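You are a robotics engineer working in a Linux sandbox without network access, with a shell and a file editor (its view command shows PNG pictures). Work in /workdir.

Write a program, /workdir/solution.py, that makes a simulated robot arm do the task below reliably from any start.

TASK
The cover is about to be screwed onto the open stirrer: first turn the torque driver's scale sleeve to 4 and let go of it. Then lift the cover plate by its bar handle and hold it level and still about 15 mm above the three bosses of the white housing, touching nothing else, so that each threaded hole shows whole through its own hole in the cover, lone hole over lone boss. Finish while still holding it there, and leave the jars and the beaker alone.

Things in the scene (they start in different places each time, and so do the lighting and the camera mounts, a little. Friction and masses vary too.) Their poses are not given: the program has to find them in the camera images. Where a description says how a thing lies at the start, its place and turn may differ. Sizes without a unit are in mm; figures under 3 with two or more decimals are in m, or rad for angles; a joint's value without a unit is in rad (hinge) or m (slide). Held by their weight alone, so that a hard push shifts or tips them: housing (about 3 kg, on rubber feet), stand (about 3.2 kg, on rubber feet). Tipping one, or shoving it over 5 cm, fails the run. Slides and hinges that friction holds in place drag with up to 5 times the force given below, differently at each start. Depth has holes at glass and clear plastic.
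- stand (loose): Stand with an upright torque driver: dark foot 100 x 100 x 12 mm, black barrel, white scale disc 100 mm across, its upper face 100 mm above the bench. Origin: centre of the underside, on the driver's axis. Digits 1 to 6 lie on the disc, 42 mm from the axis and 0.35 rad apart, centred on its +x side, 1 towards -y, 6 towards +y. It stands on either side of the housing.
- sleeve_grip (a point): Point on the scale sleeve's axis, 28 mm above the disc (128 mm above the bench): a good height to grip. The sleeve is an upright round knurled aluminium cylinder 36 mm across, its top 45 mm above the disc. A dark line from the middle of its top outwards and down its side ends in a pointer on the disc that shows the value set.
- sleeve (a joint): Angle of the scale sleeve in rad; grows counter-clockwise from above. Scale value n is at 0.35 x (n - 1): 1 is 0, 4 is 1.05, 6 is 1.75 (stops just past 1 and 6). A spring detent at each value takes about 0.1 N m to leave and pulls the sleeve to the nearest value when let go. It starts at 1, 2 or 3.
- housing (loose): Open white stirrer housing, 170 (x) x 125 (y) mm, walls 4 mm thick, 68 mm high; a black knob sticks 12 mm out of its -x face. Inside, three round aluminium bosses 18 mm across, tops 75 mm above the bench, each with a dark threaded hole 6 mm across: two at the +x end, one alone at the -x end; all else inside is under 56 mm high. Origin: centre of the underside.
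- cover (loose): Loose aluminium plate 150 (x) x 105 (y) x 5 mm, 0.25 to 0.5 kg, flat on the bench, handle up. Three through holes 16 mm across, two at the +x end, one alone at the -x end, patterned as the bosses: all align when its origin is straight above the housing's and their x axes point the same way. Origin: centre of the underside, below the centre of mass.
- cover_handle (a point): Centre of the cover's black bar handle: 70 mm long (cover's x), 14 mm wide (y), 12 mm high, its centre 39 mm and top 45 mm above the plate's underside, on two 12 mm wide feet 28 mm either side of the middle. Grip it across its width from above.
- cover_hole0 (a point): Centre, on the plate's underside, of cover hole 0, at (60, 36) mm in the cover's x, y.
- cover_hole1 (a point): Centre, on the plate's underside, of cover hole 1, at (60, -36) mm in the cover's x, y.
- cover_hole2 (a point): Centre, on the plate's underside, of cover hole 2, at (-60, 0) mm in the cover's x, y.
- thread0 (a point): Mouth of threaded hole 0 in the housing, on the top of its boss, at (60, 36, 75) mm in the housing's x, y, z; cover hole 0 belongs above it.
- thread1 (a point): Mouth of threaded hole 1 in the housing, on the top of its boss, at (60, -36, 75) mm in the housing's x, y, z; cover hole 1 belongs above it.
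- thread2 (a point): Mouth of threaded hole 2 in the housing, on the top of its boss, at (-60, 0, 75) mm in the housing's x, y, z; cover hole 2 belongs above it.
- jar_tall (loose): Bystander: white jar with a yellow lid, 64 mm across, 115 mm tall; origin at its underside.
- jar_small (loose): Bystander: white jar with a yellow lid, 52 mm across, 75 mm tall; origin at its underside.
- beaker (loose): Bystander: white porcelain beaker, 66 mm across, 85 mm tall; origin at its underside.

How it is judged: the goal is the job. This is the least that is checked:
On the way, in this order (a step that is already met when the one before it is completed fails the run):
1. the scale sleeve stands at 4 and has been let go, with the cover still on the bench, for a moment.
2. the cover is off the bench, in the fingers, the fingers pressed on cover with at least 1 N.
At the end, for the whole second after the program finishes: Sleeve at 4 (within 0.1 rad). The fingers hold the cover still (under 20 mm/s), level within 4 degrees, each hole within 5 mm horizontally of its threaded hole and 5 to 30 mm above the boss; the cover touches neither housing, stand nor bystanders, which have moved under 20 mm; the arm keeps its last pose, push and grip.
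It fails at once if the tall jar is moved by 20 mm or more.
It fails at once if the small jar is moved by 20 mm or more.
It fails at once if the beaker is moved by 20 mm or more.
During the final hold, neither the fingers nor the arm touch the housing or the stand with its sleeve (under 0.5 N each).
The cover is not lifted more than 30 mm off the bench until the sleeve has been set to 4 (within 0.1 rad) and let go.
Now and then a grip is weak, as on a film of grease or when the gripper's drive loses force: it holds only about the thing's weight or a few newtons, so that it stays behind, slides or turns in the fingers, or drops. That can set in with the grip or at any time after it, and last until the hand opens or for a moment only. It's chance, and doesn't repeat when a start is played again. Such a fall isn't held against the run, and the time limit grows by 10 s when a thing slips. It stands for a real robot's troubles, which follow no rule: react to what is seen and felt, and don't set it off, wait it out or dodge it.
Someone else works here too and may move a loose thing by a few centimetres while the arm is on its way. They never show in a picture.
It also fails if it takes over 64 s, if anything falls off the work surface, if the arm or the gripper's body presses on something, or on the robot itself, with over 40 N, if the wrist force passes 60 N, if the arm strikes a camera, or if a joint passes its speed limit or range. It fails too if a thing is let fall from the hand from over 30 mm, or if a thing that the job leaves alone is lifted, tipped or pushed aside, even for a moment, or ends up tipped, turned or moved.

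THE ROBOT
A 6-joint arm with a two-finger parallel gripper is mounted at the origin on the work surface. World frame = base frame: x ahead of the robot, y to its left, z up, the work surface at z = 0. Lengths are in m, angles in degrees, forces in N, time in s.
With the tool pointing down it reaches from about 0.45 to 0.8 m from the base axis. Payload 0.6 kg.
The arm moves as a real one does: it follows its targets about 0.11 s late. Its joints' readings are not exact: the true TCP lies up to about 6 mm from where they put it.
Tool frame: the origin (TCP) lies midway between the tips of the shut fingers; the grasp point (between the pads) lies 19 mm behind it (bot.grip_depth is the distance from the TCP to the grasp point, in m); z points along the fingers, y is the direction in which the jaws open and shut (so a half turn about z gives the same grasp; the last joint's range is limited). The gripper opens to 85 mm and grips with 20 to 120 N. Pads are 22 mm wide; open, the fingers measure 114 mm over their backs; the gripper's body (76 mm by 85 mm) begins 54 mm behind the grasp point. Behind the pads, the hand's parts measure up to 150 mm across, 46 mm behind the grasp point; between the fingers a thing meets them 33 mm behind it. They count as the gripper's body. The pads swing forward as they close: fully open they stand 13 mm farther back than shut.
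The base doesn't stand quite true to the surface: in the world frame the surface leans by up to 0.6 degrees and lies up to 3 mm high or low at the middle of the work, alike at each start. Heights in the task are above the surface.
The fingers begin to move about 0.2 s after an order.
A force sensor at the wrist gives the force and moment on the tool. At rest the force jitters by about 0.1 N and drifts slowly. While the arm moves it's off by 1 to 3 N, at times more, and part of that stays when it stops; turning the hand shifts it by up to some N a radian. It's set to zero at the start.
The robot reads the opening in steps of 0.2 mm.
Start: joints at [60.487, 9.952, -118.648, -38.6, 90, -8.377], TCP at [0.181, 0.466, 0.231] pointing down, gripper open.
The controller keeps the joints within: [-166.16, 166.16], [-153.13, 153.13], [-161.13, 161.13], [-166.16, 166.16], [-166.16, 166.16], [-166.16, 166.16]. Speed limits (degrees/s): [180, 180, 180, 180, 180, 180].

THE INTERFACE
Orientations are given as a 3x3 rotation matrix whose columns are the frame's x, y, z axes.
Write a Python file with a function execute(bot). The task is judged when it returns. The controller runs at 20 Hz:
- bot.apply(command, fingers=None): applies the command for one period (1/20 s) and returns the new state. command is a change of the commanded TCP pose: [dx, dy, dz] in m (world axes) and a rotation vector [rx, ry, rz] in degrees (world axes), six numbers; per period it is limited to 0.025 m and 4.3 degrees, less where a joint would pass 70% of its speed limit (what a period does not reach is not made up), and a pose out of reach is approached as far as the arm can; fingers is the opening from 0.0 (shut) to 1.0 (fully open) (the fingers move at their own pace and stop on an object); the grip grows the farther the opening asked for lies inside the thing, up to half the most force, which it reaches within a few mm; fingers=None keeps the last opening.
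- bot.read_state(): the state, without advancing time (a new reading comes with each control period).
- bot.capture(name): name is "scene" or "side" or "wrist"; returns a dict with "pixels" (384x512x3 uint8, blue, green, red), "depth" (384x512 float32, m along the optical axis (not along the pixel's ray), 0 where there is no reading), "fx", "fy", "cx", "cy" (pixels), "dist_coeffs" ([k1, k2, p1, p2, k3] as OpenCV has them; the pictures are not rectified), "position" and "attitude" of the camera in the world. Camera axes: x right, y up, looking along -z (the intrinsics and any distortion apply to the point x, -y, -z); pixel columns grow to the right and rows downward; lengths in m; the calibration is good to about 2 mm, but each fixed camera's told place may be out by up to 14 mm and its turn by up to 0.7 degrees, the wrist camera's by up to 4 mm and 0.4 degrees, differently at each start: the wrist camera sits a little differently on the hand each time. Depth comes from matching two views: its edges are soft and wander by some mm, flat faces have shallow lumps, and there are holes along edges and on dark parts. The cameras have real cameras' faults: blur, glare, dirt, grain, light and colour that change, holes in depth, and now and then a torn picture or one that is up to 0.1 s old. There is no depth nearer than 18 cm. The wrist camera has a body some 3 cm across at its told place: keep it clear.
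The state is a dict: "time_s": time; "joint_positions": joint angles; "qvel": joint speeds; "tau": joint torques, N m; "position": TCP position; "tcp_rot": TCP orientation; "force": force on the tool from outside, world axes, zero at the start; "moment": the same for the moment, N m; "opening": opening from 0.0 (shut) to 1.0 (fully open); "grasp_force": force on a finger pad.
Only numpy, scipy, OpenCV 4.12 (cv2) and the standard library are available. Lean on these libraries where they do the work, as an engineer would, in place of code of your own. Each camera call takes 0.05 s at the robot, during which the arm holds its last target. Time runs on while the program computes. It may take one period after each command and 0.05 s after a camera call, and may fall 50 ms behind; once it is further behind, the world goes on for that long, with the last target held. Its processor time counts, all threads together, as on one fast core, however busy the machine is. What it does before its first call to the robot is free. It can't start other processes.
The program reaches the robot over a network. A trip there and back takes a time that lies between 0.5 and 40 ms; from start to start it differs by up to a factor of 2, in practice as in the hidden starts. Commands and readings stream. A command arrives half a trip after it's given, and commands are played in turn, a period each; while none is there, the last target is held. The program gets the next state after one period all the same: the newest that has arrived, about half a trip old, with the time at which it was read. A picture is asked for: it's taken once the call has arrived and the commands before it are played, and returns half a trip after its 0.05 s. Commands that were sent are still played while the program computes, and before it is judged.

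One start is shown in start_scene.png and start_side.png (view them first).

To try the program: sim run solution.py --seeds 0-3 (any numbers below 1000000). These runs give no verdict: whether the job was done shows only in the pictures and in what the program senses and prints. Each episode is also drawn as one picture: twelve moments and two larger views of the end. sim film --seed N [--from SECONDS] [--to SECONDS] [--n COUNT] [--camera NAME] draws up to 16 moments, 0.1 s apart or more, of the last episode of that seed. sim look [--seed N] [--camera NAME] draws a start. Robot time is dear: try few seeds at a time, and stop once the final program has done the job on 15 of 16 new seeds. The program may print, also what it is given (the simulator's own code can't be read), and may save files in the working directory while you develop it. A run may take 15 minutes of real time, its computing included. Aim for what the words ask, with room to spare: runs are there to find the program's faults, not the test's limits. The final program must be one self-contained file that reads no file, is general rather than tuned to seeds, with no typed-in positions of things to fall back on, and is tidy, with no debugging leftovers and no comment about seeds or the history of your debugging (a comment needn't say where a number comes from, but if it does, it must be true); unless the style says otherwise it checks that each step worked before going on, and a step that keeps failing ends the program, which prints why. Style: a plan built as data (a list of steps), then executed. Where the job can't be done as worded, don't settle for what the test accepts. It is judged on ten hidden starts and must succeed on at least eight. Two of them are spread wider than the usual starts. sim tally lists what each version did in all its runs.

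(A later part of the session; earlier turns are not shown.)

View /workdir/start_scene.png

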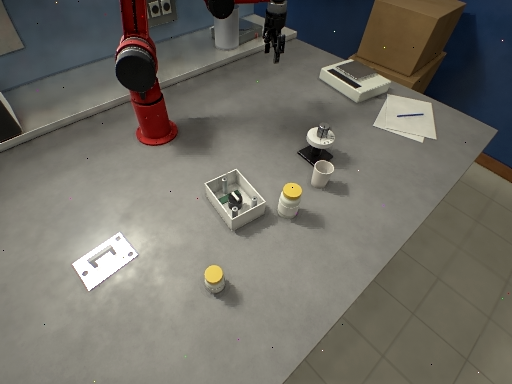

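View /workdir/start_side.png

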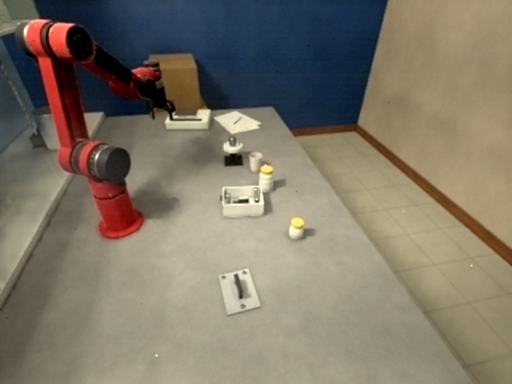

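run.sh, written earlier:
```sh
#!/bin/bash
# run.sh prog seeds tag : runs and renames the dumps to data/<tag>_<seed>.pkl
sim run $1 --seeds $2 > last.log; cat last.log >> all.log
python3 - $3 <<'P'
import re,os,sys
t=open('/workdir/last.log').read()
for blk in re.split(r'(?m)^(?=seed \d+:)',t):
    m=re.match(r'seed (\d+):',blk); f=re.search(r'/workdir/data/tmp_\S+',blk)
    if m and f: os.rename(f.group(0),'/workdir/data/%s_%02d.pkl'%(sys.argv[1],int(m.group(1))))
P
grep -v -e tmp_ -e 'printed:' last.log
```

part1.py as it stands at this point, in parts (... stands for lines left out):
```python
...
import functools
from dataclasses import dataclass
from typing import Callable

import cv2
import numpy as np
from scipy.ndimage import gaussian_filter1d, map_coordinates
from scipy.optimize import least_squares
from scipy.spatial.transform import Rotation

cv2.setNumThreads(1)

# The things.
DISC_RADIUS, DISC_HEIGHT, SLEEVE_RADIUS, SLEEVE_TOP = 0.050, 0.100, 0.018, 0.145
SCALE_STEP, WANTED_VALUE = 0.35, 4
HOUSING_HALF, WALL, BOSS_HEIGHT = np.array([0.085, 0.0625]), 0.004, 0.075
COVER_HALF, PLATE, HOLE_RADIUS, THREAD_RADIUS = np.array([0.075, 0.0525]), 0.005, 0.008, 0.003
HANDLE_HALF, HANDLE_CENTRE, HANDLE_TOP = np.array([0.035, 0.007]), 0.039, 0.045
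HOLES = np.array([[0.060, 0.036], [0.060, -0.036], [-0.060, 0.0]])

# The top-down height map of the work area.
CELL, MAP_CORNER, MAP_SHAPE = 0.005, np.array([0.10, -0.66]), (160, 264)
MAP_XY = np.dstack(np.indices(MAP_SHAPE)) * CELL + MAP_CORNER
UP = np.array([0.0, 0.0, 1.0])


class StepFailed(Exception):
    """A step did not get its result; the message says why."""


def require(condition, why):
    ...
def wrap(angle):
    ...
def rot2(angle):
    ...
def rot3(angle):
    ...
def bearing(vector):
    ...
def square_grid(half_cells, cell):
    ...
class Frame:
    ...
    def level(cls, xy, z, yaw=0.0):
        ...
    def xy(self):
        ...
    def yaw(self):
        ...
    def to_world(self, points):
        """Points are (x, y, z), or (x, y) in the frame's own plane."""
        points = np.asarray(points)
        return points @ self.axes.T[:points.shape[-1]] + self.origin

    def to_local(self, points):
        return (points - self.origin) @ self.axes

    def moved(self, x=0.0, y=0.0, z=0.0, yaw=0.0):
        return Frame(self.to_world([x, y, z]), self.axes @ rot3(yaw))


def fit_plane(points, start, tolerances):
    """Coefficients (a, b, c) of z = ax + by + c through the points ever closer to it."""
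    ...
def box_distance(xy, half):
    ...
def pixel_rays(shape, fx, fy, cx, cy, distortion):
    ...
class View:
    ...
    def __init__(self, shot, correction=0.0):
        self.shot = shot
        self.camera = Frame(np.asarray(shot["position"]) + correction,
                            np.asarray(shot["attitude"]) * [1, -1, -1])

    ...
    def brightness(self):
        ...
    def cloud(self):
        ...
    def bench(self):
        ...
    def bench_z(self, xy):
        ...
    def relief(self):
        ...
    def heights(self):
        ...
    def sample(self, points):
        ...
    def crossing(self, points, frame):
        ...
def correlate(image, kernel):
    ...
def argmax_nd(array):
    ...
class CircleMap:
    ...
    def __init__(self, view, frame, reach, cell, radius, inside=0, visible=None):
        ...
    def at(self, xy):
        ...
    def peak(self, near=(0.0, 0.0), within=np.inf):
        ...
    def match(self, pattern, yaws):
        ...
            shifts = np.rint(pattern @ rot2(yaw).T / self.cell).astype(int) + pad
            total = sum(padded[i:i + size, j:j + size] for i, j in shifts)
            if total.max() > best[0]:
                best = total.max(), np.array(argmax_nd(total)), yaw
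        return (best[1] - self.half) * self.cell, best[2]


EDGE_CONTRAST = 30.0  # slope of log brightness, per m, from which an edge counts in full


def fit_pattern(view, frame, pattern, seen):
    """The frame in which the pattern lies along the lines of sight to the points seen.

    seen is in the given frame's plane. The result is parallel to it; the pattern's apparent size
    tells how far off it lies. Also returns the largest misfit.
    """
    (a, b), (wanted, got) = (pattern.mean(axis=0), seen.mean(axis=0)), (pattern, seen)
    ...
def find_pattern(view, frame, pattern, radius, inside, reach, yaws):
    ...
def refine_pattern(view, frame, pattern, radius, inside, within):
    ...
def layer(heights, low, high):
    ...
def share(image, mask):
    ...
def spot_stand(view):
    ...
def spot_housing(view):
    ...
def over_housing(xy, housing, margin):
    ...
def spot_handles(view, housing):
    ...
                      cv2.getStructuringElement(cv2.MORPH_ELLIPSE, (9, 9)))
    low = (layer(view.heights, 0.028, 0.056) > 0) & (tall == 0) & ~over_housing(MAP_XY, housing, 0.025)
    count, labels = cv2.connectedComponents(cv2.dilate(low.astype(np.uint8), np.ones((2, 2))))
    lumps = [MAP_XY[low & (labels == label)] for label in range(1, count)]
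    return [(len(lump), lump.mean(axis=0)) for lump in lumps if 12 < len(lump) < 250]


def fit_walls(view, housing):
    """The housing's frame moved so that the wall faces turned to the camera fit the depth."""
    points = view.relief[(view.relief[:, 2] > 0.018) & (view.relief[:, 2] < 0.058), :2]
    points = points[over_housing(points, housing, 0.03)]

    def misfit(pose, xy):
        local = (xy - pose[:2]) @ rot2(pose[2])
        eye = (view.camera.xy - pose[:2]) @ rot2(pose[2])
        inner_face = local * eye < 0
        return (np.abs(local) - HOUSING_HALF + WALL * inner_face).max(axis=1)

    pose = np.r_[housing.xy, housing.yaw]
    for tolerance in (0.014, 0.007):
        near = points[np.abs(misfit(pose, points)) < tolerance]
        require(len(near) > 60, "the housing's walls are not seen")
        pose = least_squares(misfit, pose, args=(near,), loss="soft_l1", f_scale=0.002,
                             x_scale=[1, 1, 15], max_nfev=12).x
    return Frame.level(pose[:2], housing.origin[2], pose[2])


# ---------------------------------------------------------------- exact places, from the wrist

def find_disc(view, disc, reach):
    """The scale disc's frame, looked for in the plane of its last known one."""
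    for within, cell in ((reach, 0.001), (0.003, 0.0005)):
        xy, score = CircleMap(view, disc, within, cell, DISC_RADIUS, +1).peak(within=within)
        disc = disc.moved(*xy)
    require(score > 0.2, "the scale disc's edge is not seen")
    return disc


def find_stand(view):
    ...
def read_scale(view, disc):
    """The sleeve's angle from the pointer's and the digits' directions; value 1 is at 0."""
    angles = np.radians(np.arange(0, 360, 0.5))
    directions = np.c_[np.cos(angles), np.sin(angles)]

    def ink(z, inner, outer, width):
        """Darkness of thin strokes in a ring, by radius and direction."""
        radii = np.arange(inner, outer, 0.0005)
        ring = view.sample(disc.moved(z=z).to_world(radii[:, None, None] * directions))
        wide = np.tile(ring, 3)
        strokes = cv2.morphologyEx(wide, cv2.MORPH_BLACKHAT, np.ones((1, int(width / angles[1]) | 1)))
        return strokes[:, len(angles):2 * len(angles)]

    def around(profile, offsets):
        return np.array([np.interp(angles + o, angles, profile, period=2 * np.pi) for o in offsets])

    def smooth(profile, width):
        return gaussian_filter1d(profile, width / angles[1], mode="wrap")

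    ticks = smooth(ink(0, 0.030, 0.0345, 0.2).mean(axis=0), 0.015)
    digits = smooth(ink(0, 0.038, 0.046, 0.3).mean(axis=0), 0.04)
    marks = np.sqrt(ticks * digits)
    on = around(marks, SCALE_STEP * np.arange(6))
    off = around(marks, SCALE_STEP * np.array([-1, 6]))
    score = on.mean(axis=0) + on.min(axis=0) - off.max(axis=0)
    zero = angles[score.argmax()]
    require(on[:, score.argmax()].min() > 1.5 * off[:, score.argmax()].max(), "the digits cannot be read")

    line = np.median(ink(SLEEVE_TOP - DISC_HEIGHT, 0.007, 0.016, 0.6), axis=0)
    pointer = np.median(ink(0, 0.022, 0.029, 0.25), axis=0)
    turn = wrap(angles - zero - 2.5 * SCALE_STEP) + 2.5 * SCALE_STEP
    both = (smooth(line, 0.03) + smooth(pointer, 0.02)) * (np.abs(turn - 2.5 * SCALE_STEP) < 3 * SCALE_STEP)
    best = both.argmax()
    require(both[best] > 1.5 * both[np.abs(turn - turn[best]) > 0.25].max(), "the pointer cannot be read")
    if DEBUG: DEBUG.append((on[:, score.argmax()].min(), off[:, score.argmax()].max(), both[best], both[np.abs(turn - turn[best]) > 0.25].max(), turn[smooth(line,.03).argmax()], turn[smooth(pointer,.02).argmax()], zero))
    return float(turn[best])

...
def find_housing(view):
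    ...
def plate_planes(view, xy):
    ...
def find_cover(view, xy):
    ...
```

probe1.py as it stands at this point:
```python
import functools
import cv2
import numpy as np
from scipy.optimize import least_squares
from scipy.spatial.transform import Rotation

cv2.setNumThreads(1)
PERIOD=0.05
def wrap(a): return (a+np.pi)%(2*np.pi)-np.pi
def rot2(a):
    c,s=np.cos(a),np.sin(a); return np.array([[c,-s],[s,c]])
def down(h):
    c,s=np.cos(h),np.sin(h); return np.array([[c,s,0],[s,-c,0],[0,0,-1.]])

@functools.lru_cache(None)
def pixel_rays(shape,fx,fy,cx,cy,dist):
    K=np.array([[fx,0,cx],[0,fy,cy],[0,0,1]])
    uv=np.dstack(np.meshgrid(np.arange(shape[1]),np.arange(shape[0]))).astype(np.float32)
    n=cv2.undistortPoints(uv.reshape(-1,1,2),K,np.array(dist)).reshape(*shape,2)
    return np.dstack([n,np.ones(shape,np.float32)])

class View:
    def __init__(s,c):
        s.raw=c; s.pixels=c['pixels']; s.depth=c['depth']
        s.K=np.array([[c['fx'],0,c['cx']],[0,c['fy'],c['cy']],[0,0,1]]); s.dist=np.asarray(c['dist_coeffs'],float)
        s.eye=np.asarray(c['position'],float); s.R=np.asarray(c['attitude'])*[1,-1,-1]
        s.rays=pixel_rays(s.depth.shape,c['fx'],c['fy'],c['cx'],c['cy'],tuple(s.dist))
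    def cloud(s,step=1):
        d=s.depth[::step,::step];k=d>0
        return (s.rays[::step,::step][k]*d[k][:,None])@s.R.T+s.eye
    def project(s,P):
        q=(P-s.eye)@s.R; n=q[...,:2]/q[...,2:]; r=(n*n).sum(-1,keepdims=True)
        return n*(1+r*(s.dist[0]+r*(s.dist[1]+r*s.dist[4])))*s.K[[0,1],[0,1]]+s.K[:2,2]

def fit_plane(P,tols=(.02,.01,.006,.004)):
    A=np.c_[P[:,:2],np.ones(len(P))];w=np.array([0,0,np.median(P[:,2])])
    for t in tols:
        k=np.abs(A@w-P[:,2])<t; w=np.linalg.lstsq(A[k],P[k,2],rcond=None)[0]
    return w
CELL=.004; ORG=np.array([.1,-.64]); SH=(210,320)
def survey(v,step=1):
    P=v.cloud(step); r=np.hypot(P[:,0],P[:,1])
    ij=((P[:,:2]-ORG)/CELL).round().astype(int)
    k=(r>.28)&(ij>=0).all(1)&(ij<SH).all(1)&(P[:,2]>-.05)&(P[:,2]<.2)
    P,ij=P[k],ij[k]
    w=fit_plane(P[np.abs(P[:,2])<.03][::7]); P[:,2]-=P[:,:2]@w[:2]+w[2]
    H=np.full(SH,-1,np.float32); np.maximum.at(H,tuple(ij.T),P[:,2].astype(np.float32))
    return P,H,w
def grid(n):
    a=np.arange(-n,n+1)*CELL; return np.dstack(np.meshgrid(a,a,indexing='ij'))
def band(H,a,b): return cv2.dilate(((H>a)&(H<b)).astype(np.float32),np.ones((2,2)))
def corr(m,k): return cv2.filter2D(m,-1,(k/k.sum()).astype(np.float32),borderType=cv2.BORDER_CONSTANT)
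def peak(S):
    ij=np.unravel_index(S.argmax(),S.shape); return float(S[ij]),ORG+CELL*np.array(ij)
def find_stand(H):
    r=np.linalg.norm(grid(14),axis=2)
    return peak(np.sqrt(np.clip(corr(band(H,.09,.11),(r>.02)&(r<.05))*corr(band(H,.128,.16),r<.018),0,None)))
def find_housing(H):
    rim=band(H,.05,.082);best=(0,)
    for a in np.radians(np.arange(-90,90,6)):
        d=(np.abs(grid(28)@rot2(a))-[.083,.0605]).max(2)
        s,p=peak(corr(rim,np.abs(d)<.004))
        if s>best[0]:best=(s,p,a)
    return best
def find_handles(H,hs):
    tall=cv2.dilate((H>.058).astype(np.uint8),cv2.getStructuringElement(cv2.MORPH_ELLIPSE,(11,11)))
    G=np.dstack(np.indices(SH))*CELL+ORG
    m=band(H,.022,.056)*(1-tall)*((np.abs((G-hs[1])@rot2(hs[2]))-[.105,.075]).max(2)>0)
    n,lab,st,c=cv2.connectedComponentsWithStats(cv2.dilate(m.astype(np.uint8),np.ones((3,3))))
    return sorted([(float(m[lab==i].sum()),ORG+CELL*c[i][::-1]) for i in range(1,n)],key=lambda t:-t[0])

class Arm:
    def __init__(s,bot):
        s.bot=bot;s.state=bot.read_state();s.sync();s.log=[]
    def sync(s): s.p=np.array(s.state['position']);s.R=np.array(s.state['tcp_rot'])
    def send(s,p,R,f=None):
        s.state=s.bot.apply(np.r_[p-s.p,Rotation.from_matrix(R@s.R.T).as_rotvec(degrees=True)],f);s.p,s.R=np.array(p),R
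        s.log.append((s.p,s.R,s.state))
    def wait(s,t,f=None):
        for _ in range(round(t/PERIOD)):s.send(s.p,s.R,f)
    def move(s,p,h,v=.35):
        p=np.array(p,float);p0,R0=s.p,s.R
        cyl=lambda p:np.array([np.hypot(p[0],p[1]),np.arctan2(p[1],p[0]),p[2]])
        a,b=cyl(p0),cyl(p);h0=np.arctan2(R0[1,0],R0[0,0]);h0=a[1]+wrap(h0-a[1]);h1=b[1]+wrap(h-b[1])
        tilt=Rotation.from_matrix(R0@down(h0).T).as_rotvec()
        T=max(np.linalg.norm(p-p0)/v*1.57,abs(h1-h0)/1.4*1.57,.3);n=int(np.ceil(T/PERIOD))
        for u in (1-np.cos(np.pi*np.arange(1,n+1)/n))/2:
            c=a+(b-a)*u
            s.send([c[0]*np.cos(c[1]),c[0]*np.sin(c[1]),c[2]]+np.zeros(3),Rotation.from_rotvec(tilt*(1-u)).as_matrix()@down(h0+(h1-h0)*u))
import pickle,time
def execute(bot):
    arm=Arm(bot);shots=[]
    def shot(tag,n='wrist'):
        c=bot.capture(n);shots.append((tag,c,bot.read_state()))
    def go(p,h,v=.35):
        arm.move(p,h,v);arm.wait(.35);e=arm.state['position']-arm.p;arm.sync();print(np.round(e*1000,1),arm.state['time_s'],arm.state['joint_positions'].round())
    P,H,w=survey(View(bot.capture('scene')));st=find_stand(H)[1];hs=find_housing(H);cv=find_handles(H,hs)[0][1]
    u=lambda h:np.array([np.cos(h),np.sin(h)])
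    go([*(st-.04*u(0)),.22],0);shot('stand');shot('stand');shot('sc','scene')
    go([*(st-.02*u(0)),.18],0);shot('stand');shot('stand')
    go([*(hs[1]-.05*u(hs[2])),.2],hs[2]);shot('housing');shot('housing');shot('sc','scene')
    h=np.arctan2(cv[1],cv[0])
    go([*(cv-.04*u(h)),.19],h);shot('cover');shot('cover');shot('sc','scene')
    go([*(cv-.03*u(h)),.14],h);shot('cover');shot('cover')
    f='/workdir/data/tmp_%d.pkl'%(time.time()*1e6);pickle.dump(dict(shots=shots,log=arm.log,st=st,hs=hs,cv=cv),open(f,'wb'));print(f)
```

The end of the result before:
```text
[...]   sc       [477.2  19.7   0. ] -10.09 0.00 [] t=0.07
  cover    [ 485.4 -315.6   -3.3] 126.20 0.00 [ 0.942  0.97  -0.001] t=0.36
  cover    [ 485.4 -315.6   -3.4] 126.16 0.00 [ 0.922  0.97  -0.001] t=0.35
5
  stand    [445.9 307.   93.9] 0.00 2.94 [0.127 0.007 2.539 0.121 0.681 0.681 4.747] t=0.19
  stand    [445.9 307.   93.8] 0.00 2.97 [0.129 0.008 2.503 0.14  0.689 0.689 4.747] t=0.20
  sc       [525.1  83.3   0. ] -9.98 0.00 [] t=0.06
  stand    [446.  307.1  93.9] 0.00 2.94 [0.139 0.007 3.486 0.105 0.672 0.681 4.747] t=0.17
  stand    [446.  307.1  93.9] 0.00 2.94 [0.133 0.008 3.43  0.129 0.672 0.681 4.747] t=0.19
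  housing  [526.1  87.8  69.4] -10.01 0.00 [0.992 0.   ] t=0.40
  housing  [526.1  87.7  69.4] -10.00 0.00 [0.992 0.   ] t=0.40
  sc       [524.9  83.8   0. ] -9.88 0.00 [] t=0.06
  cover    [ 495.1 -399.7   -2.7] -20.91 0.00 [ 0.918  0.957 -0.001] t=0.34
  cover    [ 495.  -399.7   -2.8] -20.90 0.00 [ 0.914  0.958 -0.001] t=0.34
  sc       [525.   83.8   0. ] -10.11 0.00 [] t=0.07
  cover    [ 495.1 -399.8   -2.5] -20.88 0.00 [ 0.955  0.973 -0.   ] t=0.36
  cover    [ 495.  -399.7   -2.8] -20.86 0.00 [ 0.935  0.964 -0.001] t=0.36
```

```bash
cd /workdir; python3 - <<'E'
t=open('part1.py').read()
import re
t=re.sub(r'(?m)^\s*if DEBUG:.*\n','',t).replace("DEBUG=[0]\n","")
t=t.replace('''"the digits cannot be read")
''','''"the digits cannot be read")
    comb = around(ticks, SCALE_STEP * np.arange(6)).sum(axis=0)
    zero = angles[(comb * (np.abs(wrap(angles - zero)) < 0.1)).argmax()]
''')
t=t.replace('''    def moved(self, x=0.0''','''    def __mul__(self, other):
        return Frame(self.to_world(other.origin), self.axes @ other.axes)

    def inverse(self):
        return Frame(-self.origin @ self.axes, self.axes.T)

    def shifted(self, offset):
        return Frame(self.origin + offset, self.axes)

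    def moved(self, x=0.0''')
t=t.replace('''EDGE_CONTRAST = 30.0  # slope of log brightness, per m, from which an edge counts in full


''','')
t=t.replace('''UP = np.array([0.0, 0.0, 1.0])
''','''
EDGE_CONTRAST = 30.0  # slope of log brightness, per m, above which an edge counts almost in full
UP = np.array([0.0, 0.0, 1.0])

# The robot.
PERIOD, FULL_OPENING = 0.05, 0.085
FLIP = np.array([1, -1, -1])  # between frames with z up or back and frames with z down or ahead
WRIST_RANGE = np.radians(159)  # of the last joint, with a margin

# The motions.
FAST, CAREFUL, SLOW = 0.42, 0.22, 0.07  # m/s
TURN_RATE = np.radians(80)  # per s
LOOK_HEIGHT = 0.20  # of the TCP; clears everything on the bench
SLEEVE_GRIP, HANDLE_GRIP = 0.031, 0.033  # grasp point above the disc and above the plate
GAP = 0.015  # between the bosses and the cover at the end
BUMP = 10.0  # N of unexpected force that stop a guarded move
''')
t=t.replace('np.asarray(shot["attitude"]) * [1, -1, -1]','np.asarray(shot["attitude"]) * FLIP')
a=t.index('def fit_walls');b=t.index('# ---------------------------------------------------------------- exact places')
t=t[:a]+'''def fit_walls(view, housing):
    """The housing's frame, moved by up to 6 cm so that its walls fit the depth."""
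    points = view.relief[(view.relief[:, 2] > 0.018) & (view.relief[:, 2] < 0.058), :2]
    points = points[over_housing(points, housing, 0.07)]
    require(len(points) > 100, "the housing's walls are not seen")

    def misfit(centre, yaw, xy):
        local, eye = (xy - centre) @ rot2(yaw), (view.camera.xy - centre) @ rot2(yaw)
        inner_face = local * eye < 0
        return (np.abs(local) - HOUSING_HALF + WALL * inner_face).max(axis=-1)

    centres = (housing.xy + square_grid(10, 0.006)).reshape(-1, 1, 2)
    yaws = housing.yaw + np.radians(np.arange(-20, 21, 5))
    few = points[::len(points) // 150 + 1]
    cost = np.array([np.abs(misfit(centres, yaw, few)).clip(0, 0.008).sum(axis=1) for yaw in yaws])
    i, j = argmax_nd(-cost)
    pose = np.r_[centres[j, 0], yaws[i]]
    for tolerance in (0.010, 0.006):
        near = points[np.abs(misfit(pose[:2], pose[2], points)) < tolerance]
        require(len(near) > 60, "the housing's walls are not seen")
        pose = least_squares(lambda p: misfit(p[:2], p[2], near), pose, loss="soft_l1",
                             f_scale=0.002, x_scale=[1, 1, 15], max_nfev=12).x
    return Frame.level(pose[:2], 0.0, pose[2])


'''+t[b:]
t+='''
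def track_cover(view, cover, holes, reach):
    """The cover's frame from some of its holes, with no need for depth."""
    found, score = find_pattern(view, cover, holes, HOLE_RADIUS, 0, reach, np.radians(np.arange(-20, 21)))
    require(score > 0.2 and abs(cover.to_local(found.origin)[2]) < 0.01, "the cover's holes are not seen")
    return found


def sight_threads(view, cover, housing):
    """The housing's frame from the pair of threads seen through the cover, and how many show."""
    pair = HOLES[:2]

    def through_holes(points):
        rims = [view.crossing(points, cover.moved(z=z))[..., None, :] for z in (0, -PLATE)]
        off_centre = np.max([np.linalg.norm(rim - pair, axis=-1).min(axis=-1) for rim in rims], axis=0)
        return off_centre < HOLE_RADIUS - 0.0006

    peaks = [CircleMap(view, housing.moved(*hole), 0.016, 0.0004, THREAD_RADIUS, -1, through_holes).peak()
             for hole in pair]
    offsets, scores = (np.array(column) for column in zip(*peaks))
    if scores.min() > 0.4 and np.linalg.norm(offsets[0] - offsets[1]) < 0.004:
        return fit_pattern(view, housing, pair, pair + offsets)[0], 2
    if scores.max() > 0.4:
        return housing.moved(*offsets[scores.argmax()]), 1
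    return housing, 0

'''
open('part1.py','w').write(t)
E
cat > part2.py <<'E'

# ---------------------------------------------------------------- the arm

class Arm:
    """Smooth moves of the hand. Its frames have z up the fingers and x towards the wrist camera."""

    def __init__(self, bot):
        self.bot, self.state = bot, bot.read_state()
        self.target = self.hand
        first_joint = np.radians(self.state["joint_positions"][0])
        self.side_offset = (self.hand.xy @ rot2(first_joint))[1]

    @property
    def hand(self):
        return Frame(np.array(self.state["position"]), np.array(self.state["tcp_rot"]) * FLIP)

    @property
    def force(self):
        return np.array(self.state["force"])

    @property
    def gap(self):
        return self.state["opening"] * FULL_OPENING

    def neutral_yaw(self, xy):
        """The hand's yaw over a place when the last joint is at zero."""
        return bearing(xy) - np.arcsin(self.side_offset / np.linalg.norm(xy))

    def twist(self, frame):
        """How far the last joint must turn from zero to give the hand a frame's yaw."""
        return wrap(frame.yaw - self.neutral_yaw(frame.xy))

    def send(self, target, gap=None):
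        turn = Rotation.from_matrix(target.axes @ self.target.axes.T).as_rotvec(degrees=True)
        self.state = self.bot.apply(np.r_[target.origin - self.target.origin, turn],
                                    None if gap is None else gap / FULL_OPENING)
        self.target = target

    def wait(self, seconds, gap=None):
        for _ in range(round(seconds / PERIOD)):
            self.send(self.target, gap)

    def settle(self):
        """Wait until the arm is at rest, and go on from where it really is."""
        self.wait(0.2)
        for _ in range(12):
            before = self.hand.origin
            self.wait(PERIOD)
            if np.linalg.norm(self.hand.origin - before) < 0.0002 and np.abs(self.state["qvel"]).max() < 1:
                break
        self.target = self.hand

    def arc(self, goal, fractions, bend=0.0):
        """Places on the way to a goal, swinging round the base; bend bulges the way outwards."""
        start, end = (np.array([np.linalg.norm(f.xy), bearing(f.xy), f.origin[2]]) for f in (self.target, goal))
        radius, azimuth, z = (start + np.outer(fractions, end - start)).T
        radius = radius + bend * np.sin(np.pi * fractions)
        return np.c_[radius * np.cos(azimuth), radius * np.sin(azimuth), z]

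    def path(self, goal, speed, bend=0.0, turn_rate=TURN_RATE):
        """One frame per period, with gentle ramps and the last joint within its range."""
        ends = (self.target, goal)
        twists = [self.twist(frame) for frame in ends]
        tilts = [Rotation.from_matrix(frame.axes @ rot3(-frame.yaw)).as_rotvec() for frame in ends]
        length = np.linalg.norm(np.diff(self.arc(goal, np.linspace(0, 1, 9), bend), axis=0), axis=1).sum()
        swing = twists[1] - twists[0] + self.neutral_yaw(goal.xy) - self.neutral_yaw(self.target.xy)
        angle = np.hypot(swing, np.linalg.norm(tilts[1] - tilts[0]))
        cruise = max(length / speed, angle / turn_rate, abs(twists[1] - twists[0]) / (1.4 * turn_rate))
        ramp = np.clip(2.2 * np.sqrt(max(length, 0.05 * angle) / 2), 0.1, 0.45)
        times = np.arange(PERIOD / 2, max(cruise, ramp) + ramp + PERIOD, PERIOD)
        pace = np.minimum(np.minimum(times, times[::-1]), ramp)
        fractions = np.cumsum(pace) / pace.sum()
        for u, place in zip(fractions, self.arc(goal, fractions, bend)):
            tilt = Rotation.from_rotvec(tilts[0] + u * (tilts[1] - tilts[0])).as_matrix()
            yaw = self.neutral_yaw(place[:2]) + twists[0] + u * (twists[1] - twists[0])
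            yield Frame(place, tilt @ rot3(yaw))

    def move(self, goal, speed=FAST, gap=None, bend=0.0, stop=None, settle=True):
        """Go to a goal. Returns False if the condition stop came true on the way."""
        for frame in self.path(goal, speed, bend):
            self.send(frame, gap)
            if stop and stop():
                return False
        if settle:
            self.settle()
        return True

    def feel_towards(self, goal, speed, limit=BUMP):
        """A move that stops and eases off at an unexpected force. Returns True if it met none."""
        before = self.force

        def bumped():
            return np.linalg.norm(self.force - before) > limit

        if self.move(goal, speed, stop=bumped, settle=False) and self.move(goal, speed, stop=bumped, settle=False):
            self.settle()
            return True
        self.send(Frame(self.hand.origin + 0.001 * UP, self.target.axes))
        self.settle()
        return False

    def rise(self, z):
        if self.target.origin[2] < z:
            self.move(self.target.shifted((z - self.target.origin[2]) * UP), CAREFUL, settle=False)

    def give_way(self, rest_force):
        """The small sideways step that eases the force on the hand."""
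        push = (self.force - rest_force) * [1, 1, 0]
        size = np.linalg.norm(push)
        return push / max(size, 1e-6) * np.clip((size - 2.5) * 4e-5, 0, 0.0005)

    def set_gap(self, gap):
        """Order an opening and wait until the fingers have stopped."""
        self.wait(0.3, gap)
        for _ in range(20):
            before = self.gap
            self.wait(2 * PERIOD)
            if abs(self.gap - before) < 0.0005:
                break


# ---------------------------------------------------------------- the steps

class Job:
    """What is known of the scene, and the steps of the plan."""

    def __init__(self, bot):
        self.bot, self.arm = bot, Arm(bot)
        self.mount_error = np.zeros(3)  # of the wrist camera, in the hand's frame
        self.stand_xy = self.cover_xy = None
        self.disc = self.housing = self.cover = None
        self.sleeve_angle = None
        self.wall_fits = {}  # per fixed camera: where it saw the housing, where the wrist saw it
        self.obstacles = np.zeros((0, 3))
        self.held = None  # the cover's frame in the wrist camera's, while it is gripped
        self.rest_z = None  # TCP height at which the gripped cover rests on what is below it

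    def look(self, finder, *args):
        """Run a finder on a wrist picture; a bad picture is taken again."""
        for last in (False, True):
            view = View(self.bot.capture("wrist"), -self.arm.hand.axes @ self.mount_error)
            try:
                return finder(view, *args)
            except StepFailed:
                if last:
                    raise

    def fixed_views(self):
        return {name: View(self.bot.capture(name)) for name in ("scene", "side")}

    def hover(self, xy, yaw, setback=0.04, gap=FULL_OPENING):
        """Put the wrist camera above a place."""
        self.arm.rise(LOOK_HEIGHT - 0.035)
        self.arm.move(Frame.level(xy, LOOK_HEIGHT, yaw).moved(x=-setback), gap=gap)

    def easy_yaw(self, xy):
        """The yaw nearest to the present one that leaves the last joint plenty of range."""
        neutral = self.arm.neutral_yaw(xy)
        return neutral + np.clip(wrap(self.arm.target.yaw - neutral), -0.8, 0.8)

    # -- the survey

    def survey(self):
        views = self.fixed_views().values()
        stand_score, self.stand_xy = max(map(spot_stand, views), key=lambda found: found[0])
        housing_score, self.housing = max(map(spot_housing, views), key=lambda found: found[0])
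        require(stand_score > 0.3, "the fixed cameras do not see the stand")
        require(housing_score > 0.4, "the fixed cameras do not see the housing")

    def handle_places(self, views):
        """Likely places of the cover, best first; a lump that both cameras see counts twice."""
        lumps = [lump for view in views for lump in spot_handles(view, self.housing)]
        lumps.sort(key=lambda lump: -sum(n for n, xy in lumps if np.linalg.norm(xy - lump[1]) < 0.04))
        places = []
        for _, xy in lumps:
            if np.linalg.norm(xy) > 0.38 and all(np.linalg.norm(xy - other) > 0.06 for other in places):
                places.append(xy)
        return places[:3]

    # -- the sleeve

    def measure_stand(self):
        """See the disc at two yaws of the hand: its apparent shift is the camera's mounting error."""
        first = self.easy_yaw(self.stand_xy)
        second = first - np.copysign(1.0, wrap(first - self.arm.neutral_yaw(self.stand_xy)))
        self.mount_error, seen = np.zeros(3), []
        for yaw in (first, second):
            self.hover(self.stand_xy, yaw)
            self.disc = self.look(find_stand)
            self.stand_xy = self.disc.xy
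            seen.append((self.disc.xy, rot2(self.arm.hand.yaw)))
        error = np.linalg.solve(seen[0][1] - seen[1][1], seen[0][0] - seen[1][0])
        require(np.linalg.norm(error) < 0.008, "the stand moved between two looks")
        self.mount_error = np.r_[error, 0.0]
        print("mount", self.mount_error * 1e3)

    def read_sleeve(self):
        def read(view):
            disc = find_stand(view)
            return disc, read_scale(view, disc)

        self.hover(self.stand_xy, self.easy_yaw(self.stand_xy) if abs(self.arm.twist(self.arm.target)) > 1.9
                   else self.arm.target.yaw)
        self.disc, self.sleeve_angle = self.look(read)
        self.stand_xy = self.disc.xy
        print(f"the sleeve stands at {1 + self.sleeve_angle / SCALE_STEP:.2f}")

    def turn_left(self):
        return (WANTED_VALUE - 1) * SCALE_STEP - self.sleeve_angle

    def reach_sleeve(self):
        """Come down around the sleeve, looking again just above it and at the bottom."""
        yaw = self.arm.target.yaw
        above, around = SLEEVE_TOP - DISC_HEIGHT + 0.004, SLEEVE_GRIP - self.bot.grip_depth
        for height, speed, tolerance, reach in ((above, CAREFUL, 0.004, 0.06), (around, SLOW, 0.0008, 0.02)):
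            for _ in range(4):
                goal = Frame.level(self.disc.xy, self.disc.origin[2] + height, yaw)
                require(self.arm.feel_towards(goal, speed), "the hand met something above the sleeve")
                self.disc = self.look(find_disc, self.disc, reach)
                self.stand_xy = self.disc.xy
                print("  sleeve off", (self.disc.xy - self.arm.hand.xy) * 1e3)
                if np.linalg.norm(self.disc.xy - self.arm.hand.xy) < tolerance:
                    break
            else:
                raise StepFailed("the hand does not come to rest over the sleeve")

    def turn_sleeve(self):
        """Close gently and turn, giving way sideways so that the stand is not rocked."""
        arm, width = self.arm, 2 * SLEEVE_RADIUS
        arm.set_gap(width + 0.008)
        rest_force = arm.force
        for gap in np.r_[np.linspace(width + 0.007, width - 0.008, 12), np.zeros(6)]:
            arm.send(arm.target.shifted(arm.give_way(rest_force)), gap)
        require(abs(arm.gap - width) < 0.005, "the fingers did not close on the sleeve")
        drift = np.zeros(3)
        for frame in list(arm.path(arm.target.moved(yaw=self.turn_left()), SLOW, turn_rate=0.6 * TURN_RATE)):
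            drift += arm.give_way(rest_force)
            arm.send(frame.shifted(drift))
        for _ in range(6):
            arm.send(arm.target.shifted(arm.give_way(rest_force)))
        arm.set_gap(FULL_OPENING)
        require(arm.gap > width + 0.02, "the fingers did not let go of the sleeve")

    def check_sleeve(self):
        self.read_sleeve()
        require(abs(self.turn_left()) < 0.05, f"the sleeve is not at {WANTED_VALUE}")

    # -- the housing

    def measure_housing(self):
        """Measure it with the wrist camera, and note where each fixed camera has it meanwhile."""
        yaw = self.housing.yaw
        self.hover(self.housing.xy, yaw + np.pi * (abs(self.arm.twist(self.housing)) > np.pi / 2), 0.05)
        views = self.fixed_views()
        self.housing = self.look(find_housing)
        require(abs(self.arm.twist(self.housing)) < WRIST_RANGE, "the housing's yaw is out of the hand's range")
        self.wall_fits = {name: (fit_walls(view, self.housing), self.housing) for name, view in views.items()}
        self.note_obstacles(views)
        places = self.handle_places(views.values())
        if self.cover_xy is None and places:
            self.cover_xy = places[0]

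    def note_obstacles(self, views):
        """Remember the tall things apart from the housing and the hand."""
        for name, view in views.items():
            seen, true = self.wall_fits[name]
            points = view.relief[view.relief[:, 2] > 0.06] + np.r_[true.xy - seen.xy, 0]
            keep = (~over_housing(points[:, :2], self.housing, 0.015)
                    & (np.linalg.norm(points[:, :2] - self.arm.hand.xy, axis=1) > 0.105))
            self.obstacles = np.r_[self.obstacles, points[keep]]

    def follow_housing(self):
        """See with the fixed cameras whether the housing has been moved; True if it has."""
        views = self.fixed_views()
        seen, true = self.wall_fits["scene"]
        now = fit_walls(views["scene"], Frame.level(self.housing.xy + seen.xy - true.xy, 0.0, self.housing.yaw))
        housing = Frame.level(true.xy + now.xy - seen.xy, true.origin[2], true.yaw + now.yaw - seen.yaw)
        moved = np.linalg.norm(housing.to_world(HOLES) - self.housing.to_world(HOLES), axis=1).max() > 0.005
        print("  housing shift", (housing.xy - self.housing.xy) * 1e3, np.degrees(wrap(housing.yaw - self.housing.yaw)))
        if moved:
            print("the housing has been moved")
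            self.housing = housing
        self.note_obstacles(views)
        return moved

    # -- the cover

    def measure_cover(self):
        def places():
            if self.cover_xy is not None:
                yield self.cover_xy
            yield from self.handle_places(self.fixed_views().values())

        for xy in places():
            near = np.linalg.norm(xy - self.arm.target.xy) < 0.1
            self.hover(xy, self.arm.target.yaw if near else self.easy_yaw(xy))
            try:
                self.cover = self.look(find_cover, xy)
            except StepFailed:
                continue
            self.cover_xy = self.cover.xy
            return
        raise StepFailed("the cover is not to be found")

    def close_on_handle(self, end):
        """Grip the handle with the camera at the cover's two-hole end (0) or at its other (pi)."""
        arm, holes = self.arm, HOLES if end else HOLES[:2]

        def grip(height):
            return self.cover.moved(z=height, yaw=end)

        around = HANDLE_GRIP - self.bot.grip_depth
        arm.move(grip(0.115), gap=0.8 * FULL_OPENING, settle=False)
        arm.wait(0.15)
        stops = [(HANDLE_TOP - PLATE + 0.008, CAREFUL, 0.004, 0.06), (around, SLOW, 0.002, 0.015)]
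        for height, speed, tolerance, reach in stops:
            for _ in range(3):
                require(abs(arm.twist(grip(height))) < WRIST_RANGE + 0.06, "the cover has been turned out of range")
                require(arm.feel_towards(grip(height), speed), "the hand met something above the cover")
                if end and height == around:
                    break
                self.cover = self.look(track_cover, self.cover, holes, reach)
                self.cover_xy = self.cover.xy
                ends = [[-HANDLE_HALF[0], 0], [HANDLE_HALF[0], 0]]
                off = np.linalg.norm(grip(height).to_world(ends) - arm.hand.to_world(ends), axis=1).max()
                print("  cover off", arm.hand.to_local(grip(height).origin) * 1e3, off * 1e3)
                if off < tolerance + 0.001:
                    break
            else:
                raise StepFailed("the hand does not come to rest over the handle")
        arm.set_gap(0.0)
        self.rest_z = arm.hand.origin[2]
        require(self.has_handle(), "the fingers did not close on the handle")

    def has_handle(self):
        return abs(self.arm.gap - 2 * HANDLE_HALF[1]) < 0.005

    def face_cover(self):
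        """If the wrist cannot turn to the two-hole end, turn the cover a little from its other end."""
        twist = self.arm.twist(self.cover)
        if abs(twist) < WRIST_RANGE:
            return
        self.close_on_handle(np.pi)
        lifted = self.arm.target.shifted(0.008 * UP)
        self.arm.move(lifted, SLOW, settle=False)
        self.arm.feel_towards(lifted.moved(yaw=np.copysign(WRIST_RANGE - 0.2, twist) - twist), SLOW)
        self.let_go()
        self.measure_cover()
        require(abs(self.arm.twist(self.cover)) < WRIST_RANGE, "the cover did not turn")

    def grip_cover(self):
        def gripped(view):
            self.cover = track_cover(view, self.cover, HOLES[:2], 0.01)
            return view.camera.inverse() * self.cover

        self.close_on_handle(0)
        self.held = self.look(gripped)

    def check_grip(self, view):
        """Update the cover's frame, making sure that it sits in the fingers as when gripped."""
        require(self.has_handle(), "the cover has left the fingers")
        self.cover, pair = view.camera * self.held, HOLES[:2]
        found, score = refine_pattern(view, self.cover, pair, HOLE_RADIUS, 0, 0.004)
        slip = np.abs(self.cover.to_local(found.to_world(pair)) - np.c_[pair, [0, 0]]).max(axis=0)
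        print("  grip", round(score, 2), (self.cover.to_local(found.to_world(pair.mean(0))) - [0.06, 0, 0]) * 1e3, slip * 1e3, self.arm.state["grasp_force"], self.arm.gap, self.arm.force)
        require(score > 0.15 and (slip < [0.0015, 0.0015, 0.003]).all(), "the cover has slipped in the fingers")
        require(self.arm.state["grasp_force"] > 10, "the grip has gone weak")

    def move_cover(self, goal, speed, bend=0.0):
        """Take the cover's upper face to a level frame; stops if the fingers come up empty."""
        arm = self.arm
        hand = goal * self.cover.inverse() * arm.hand
        arrived = arm.move(Frame.level(hand.xy, hand.origin[2], hand.yaw), speed, bend=bend,
                           stop=lambda: not self.has_handle())
        self.cover_xy = arm.hand.xy
        require(arrived, "the cover has left the fingers")

    def lift_cover(self):
        self.arm.move(self.arm.target.shifted(0.02 * UP), SLOW)
        self.look(self.check_grip)

    def route(self):
        """Bend and height of the way to the housing: round tall things if possible, else over them."""
        reach, choices = np.linalg.norm(COVER_HALF), []
        for bend in (0.0, -0.03, 0.03, -0.06, 0.06, -0.09):
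            way = self.arm.arc(self.housing, np.linspace(0, 1, 21), bend)[:, :2]
            radii = np.linalg.norm(way, axis=1)
            if bend and (radii.min() < min(0.43, radii[0], radii[-1]) or radii.max() > 0.75):
                continue
            distance = cKDTree(way).query(self.obstacles[:, :2])[0]
            tops = np.sort(np.r_[np.full(8, BOSS_HEIGHT), self.obstacles[distance < reach + 0.025, 2]])
            choices.append(((reach + 0.02 - distance).clip(0).sum() + abs(bend), bend, min(tops[-8], SLEEVE_TOP)))
        _, bend, top = min(choices)
        return bend, top + 0.025

    def carry_cover(self):
        self.follow_housing()
        bend, height = self.route()
        print("  route", bend, height)
        z = self.housing.origin[2] - BOSS_HEIGHT + height + PLATE
        self.move_cover(Frame.level(self.cover.xy, max(z, self.cover.origin[2]), self.cover.yaw), CAREFUL)
        self.look(self.check_grip)
        self.move_cover(Frame.level(self.housing.xy, z, self.housing.yaw), CAREFUL, bend)
        self.rest_z = self.arm.hand.origin[2] - (height - BOSS_HEIGHT)
        self.look(self.check_grip)

    def misalignment(self):
        """Largest sideways distance between a hole and its thread, and the error in height."""
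        offsets = self.cover.to_world(HOLES) - self.housing.to_world(HOLES)
        return np.linalg.norm(offsets[:, :2], axis=1).max(), offsets[:, 2].mean() - PLATE - GAP

    def sight(self, view):
        self.check_grip(view)
        housing, count = sight_threads(view, self.cover, self.housing)
        print("  sight", count, (housing.origin - self.housing.origin) * 1e3, np.degrees(wrap(housing.yaw - self.housing.yaw)))
        if abs(housing.origin[2] - self.housing.origin[2]) > 0.007:
            return 0
        self.housing = Frame.level(housing.xy, self.housing.origin[2], housing.yaw)
        return count

    def align_cover(self):
        """Steer by the threads seen through the holes, until two looks in a row find it right."""
        self.move_cover(self.housing.moved(z=GAP + PLATE), CAREFUL / 2)
        good = blind = 0
        for _ in range(12):
            count = self.look(self.sight)
            sideways, vertical = self.misalignment()
            print("  align", sideways * 1e3, vertical * 1e3)
            if count == 2 and sideways < 0.0012 and abs(vertical) < 0.002:
                good += 1
                if good == 2:
                    print(f"holes within {sideways * 1e3:.1f} mm, {(GAP + vertical) * 1e3:.1f} mm above the bosses")
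                    return
                self.arm.wait(0.3)
                continue
            good = 0
            if count == 0 and not self.follow_housing():
                blind += 1
                require(blind < 3, "the threads do not show through the holes")
            self.move_cover(self.housing.moved(z=GAP + PLATE), CAREFUL / 2)
        raise StepFailed("the holes do not come to rest over the threads")

    def let_go(self):
        """Set down the cover if it is in the fingers, and open them."""
        arm = self.arm
        if self.rest_z is not None and self.has_handle():
            for clearance, speed in ((0.035, CAREFUL), (0.0, SLOW / 2)):
                drop = self.rest_z + clearance - arm.target.origin[2]
                if drop < 0 and not arm.feel_towards(arm.target.shifted(drop * UP), speed):
                    break
            self.cover_xy = arm.hand.xy
        self.held = self.rest_z = None
        if arm.gap < 0.05:
            arm.set_gap(0.7 * FULL_OPENING)


# ---------------------------------------------------------------- the plan

@dataclass(frozen=True)
class Step:
    name: str
    action: Callable
    back_to: str  # where the plan goes on after this step has failed and the hand has let go
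    tries: int = 4


PLAN = [
    Step("survey the bench", Job.survey, back_to="survey the bench"),
    Step("measure the stand", Job.measure_stand, back_to="survey the bench"),
    Step("read the sleeve", Job.read_sleeve, back_to="survey the bench"),
    Step("reach the sleeve", Job.reach_sleeve, back_to="read the sleeve"),
    Step("turn the sleeve", Job.turn_sleeve, back_to="read the sleeve"),
    Step("check the sleeve", Job.check_sleeve, back_to="read the sleeve"),
    Step("measure the housing", Job.measure_housing, back_to="measure the housing"),
    Step("measure the cover", Job.measure_cover, back_to="measure the cover", tries=2),
    Step("face the cover", Job.face_cover, back_to="measure the cover"),
    Step("grip the cover", Job.grip_cover, back_to="measure the cover"),
    Step("lift the cover", Job.lift_cover, back_to="measure the cover"),
    Step("carry the cover", Job.carry_cover, back_to="measure the cover"),
    Step("align the cover", Job.align_cover, back_to="measure the cover"),
]


def execute(bot):
    job, names = Job(bot), [step.name for step in PLAN]
    failures, index = dict.fromkeys(names, 0), 0
    while index < len(PLAN):
        step = PLAN[index]
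        print(f"{job.arm.state['time_s']:5.1f} s: {step.name}")
        try:
            step.action(job)
            index += 1
        except StepFailed as why:
            print(f"could not {step.name}: {why}")
            failures[step.name] += 1
            job.let_go()
            if failures[step.name] == step.tries:
                print(f"giving up after {step.tries} tries to {step.name}")
                return
            index = names.index(step.back_to)
    print(f"{job.arm.state['time_s']:5.1f} s: done, holding the cover")
E
sed -i 's/^from scipy.spatial.transform import Rotation/from scipy.spatial import cKDTree\nfrom scipy.spatial.transform import Rotation/' part1.py
cat > tail.py <<'E'


import pickle, time, sys, traceback
np.set_printoptions(precision=2, suppress=True, linewidth=200)
_execute = execute
class Rec:
    def __init__(s, bot): s.bot=bot; s.shots=[]; s.log=[]; s.grip_depth=bot.grip_depth
    def who(s):
        f=sys._getframe(); n=[]
        while f: n.append(f.f_code.co_name); f=f.f_back
        return [x for x in n[2:n.index('execute')]][::-1]
    def read_state(s): return s.bot.read_state()
    def apply(s, c, f=None):
        st=s.bot.apply(c,f); s.log.append((s.who(),np.array(c),f,st)); return st
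    def capture(s, n):
        c=s.bot.capture(n); s.shots.append((s.who(),n,c,s.bot.read_state())); return c
def execute(bot):
    r=Rec(bot)
    try: _execute(r)
    except Exception: print(traceback.format_exc())
    finally:
        f='/workdir/data/tmp_%d.pkl'%(time.time()*1e6); pickle.dump(dict(shots=r.shots,log=r.log),open(f,'wb')); print(f)
E
cat part1.py part2.py > sol.py; cat sol.py tail.py > dev.py; ./run.sh dev.py 1 a
```

```text
seed 1: ran (43.35 s, 2.01 s of it while the program computed)
  peaks (forces smoothed over 0.04 s; joint_speed as a share of its limit): {'wrist_N': 5.39, 'joint_speed': 0.52}
      0.0 s: survey the bench
      0.0 s: measure the stand
    mount [-0.94  1.33  0.  ]
      3.4 s: read the sleeve
    the sleeve stands at 2.99
      4.0 s: reach the sleeve
      sleeve off [ 0.14 -0.26]
      sleeve off [-0.04 -0.18]
      6.9 s: turn the sleeve
     10.3 s: check the sleeve
    the sleeve stands at 3.99
     12.1 s: measure the housing
     13.6 s: measure the cover
     15.7 s: face the cover
     15.7 s: grip the cover
      cover off [-21.82  -8.88   9.5 ] 31.265722410673906
      cover off [15.39 64.19  8.  ] 77.91690668290704
      cover off [-16.54 -35.09  -3.86] 44.68125403085403
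    could not grip the cover: the hand does not come to rest over the handle
     21.4 s: measure the cover
     29.9 s: face the cover
     29.9 s: grip the cover
      cover off [-0.47 -0.35  1.56] 1.674547956418778
      cover off [-0.09 -0.19  0.07] 0.24799231870466276
     34.9 s: lift the cover
      grip 0.98 [-0.03  0.1  -0.39] [0.05 0.1  0.39] 60.0736141204834 0.012818676814988291 [-0.23  0.04 -4.4 ]
     35.8 s: carry the cover
      housing shift [-0.23  0.59] 0.28095526747843313
      route -0.03 0.16999999999999998
      grip 0.94 [-0.   -0.01  0.29] [0.02 0.01 0.29] 60.08181095123291 0.012818676814988291 [ 0.25  0.11 -4.5 ]
      grip 0.7 [ 0.    0.19 -1.13] [0.33 0.19 1.13] 60.10202407836914 0.012818676814988291 [-0.45 -0.34 -4.15]
     39.9 s: align the cover
      grip 0.89 [-0.19 -0.1  -0.02] [0.19 0.1  0.02] 60.107996463775635 0.012818676814988291 [-0.43  0.1  -3.8 ]
      sight 2 [ 0.07 -0.07  2.33] 0.09033975958730694
      align 0.49064630844548757 0.06566386721132758
      grip 0.9 [-0.18 -0.11 -0.04] [0.19 0.11 0.04] 60.10780692100525 0.012818676814988291 [-0.23 -0.07 -3.79]
      sight 2 [0.01 0.19 2.34] -0.10788679871275433
      align 0.23180176316137946 -0.33099393491866846
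    holes within 0.2 mm, 14.7 mm above the bosses
     41.9 s: done, holding the cover
seed 1 drawn, picture: /workdir/pics/film_24_1.png
1 run
```

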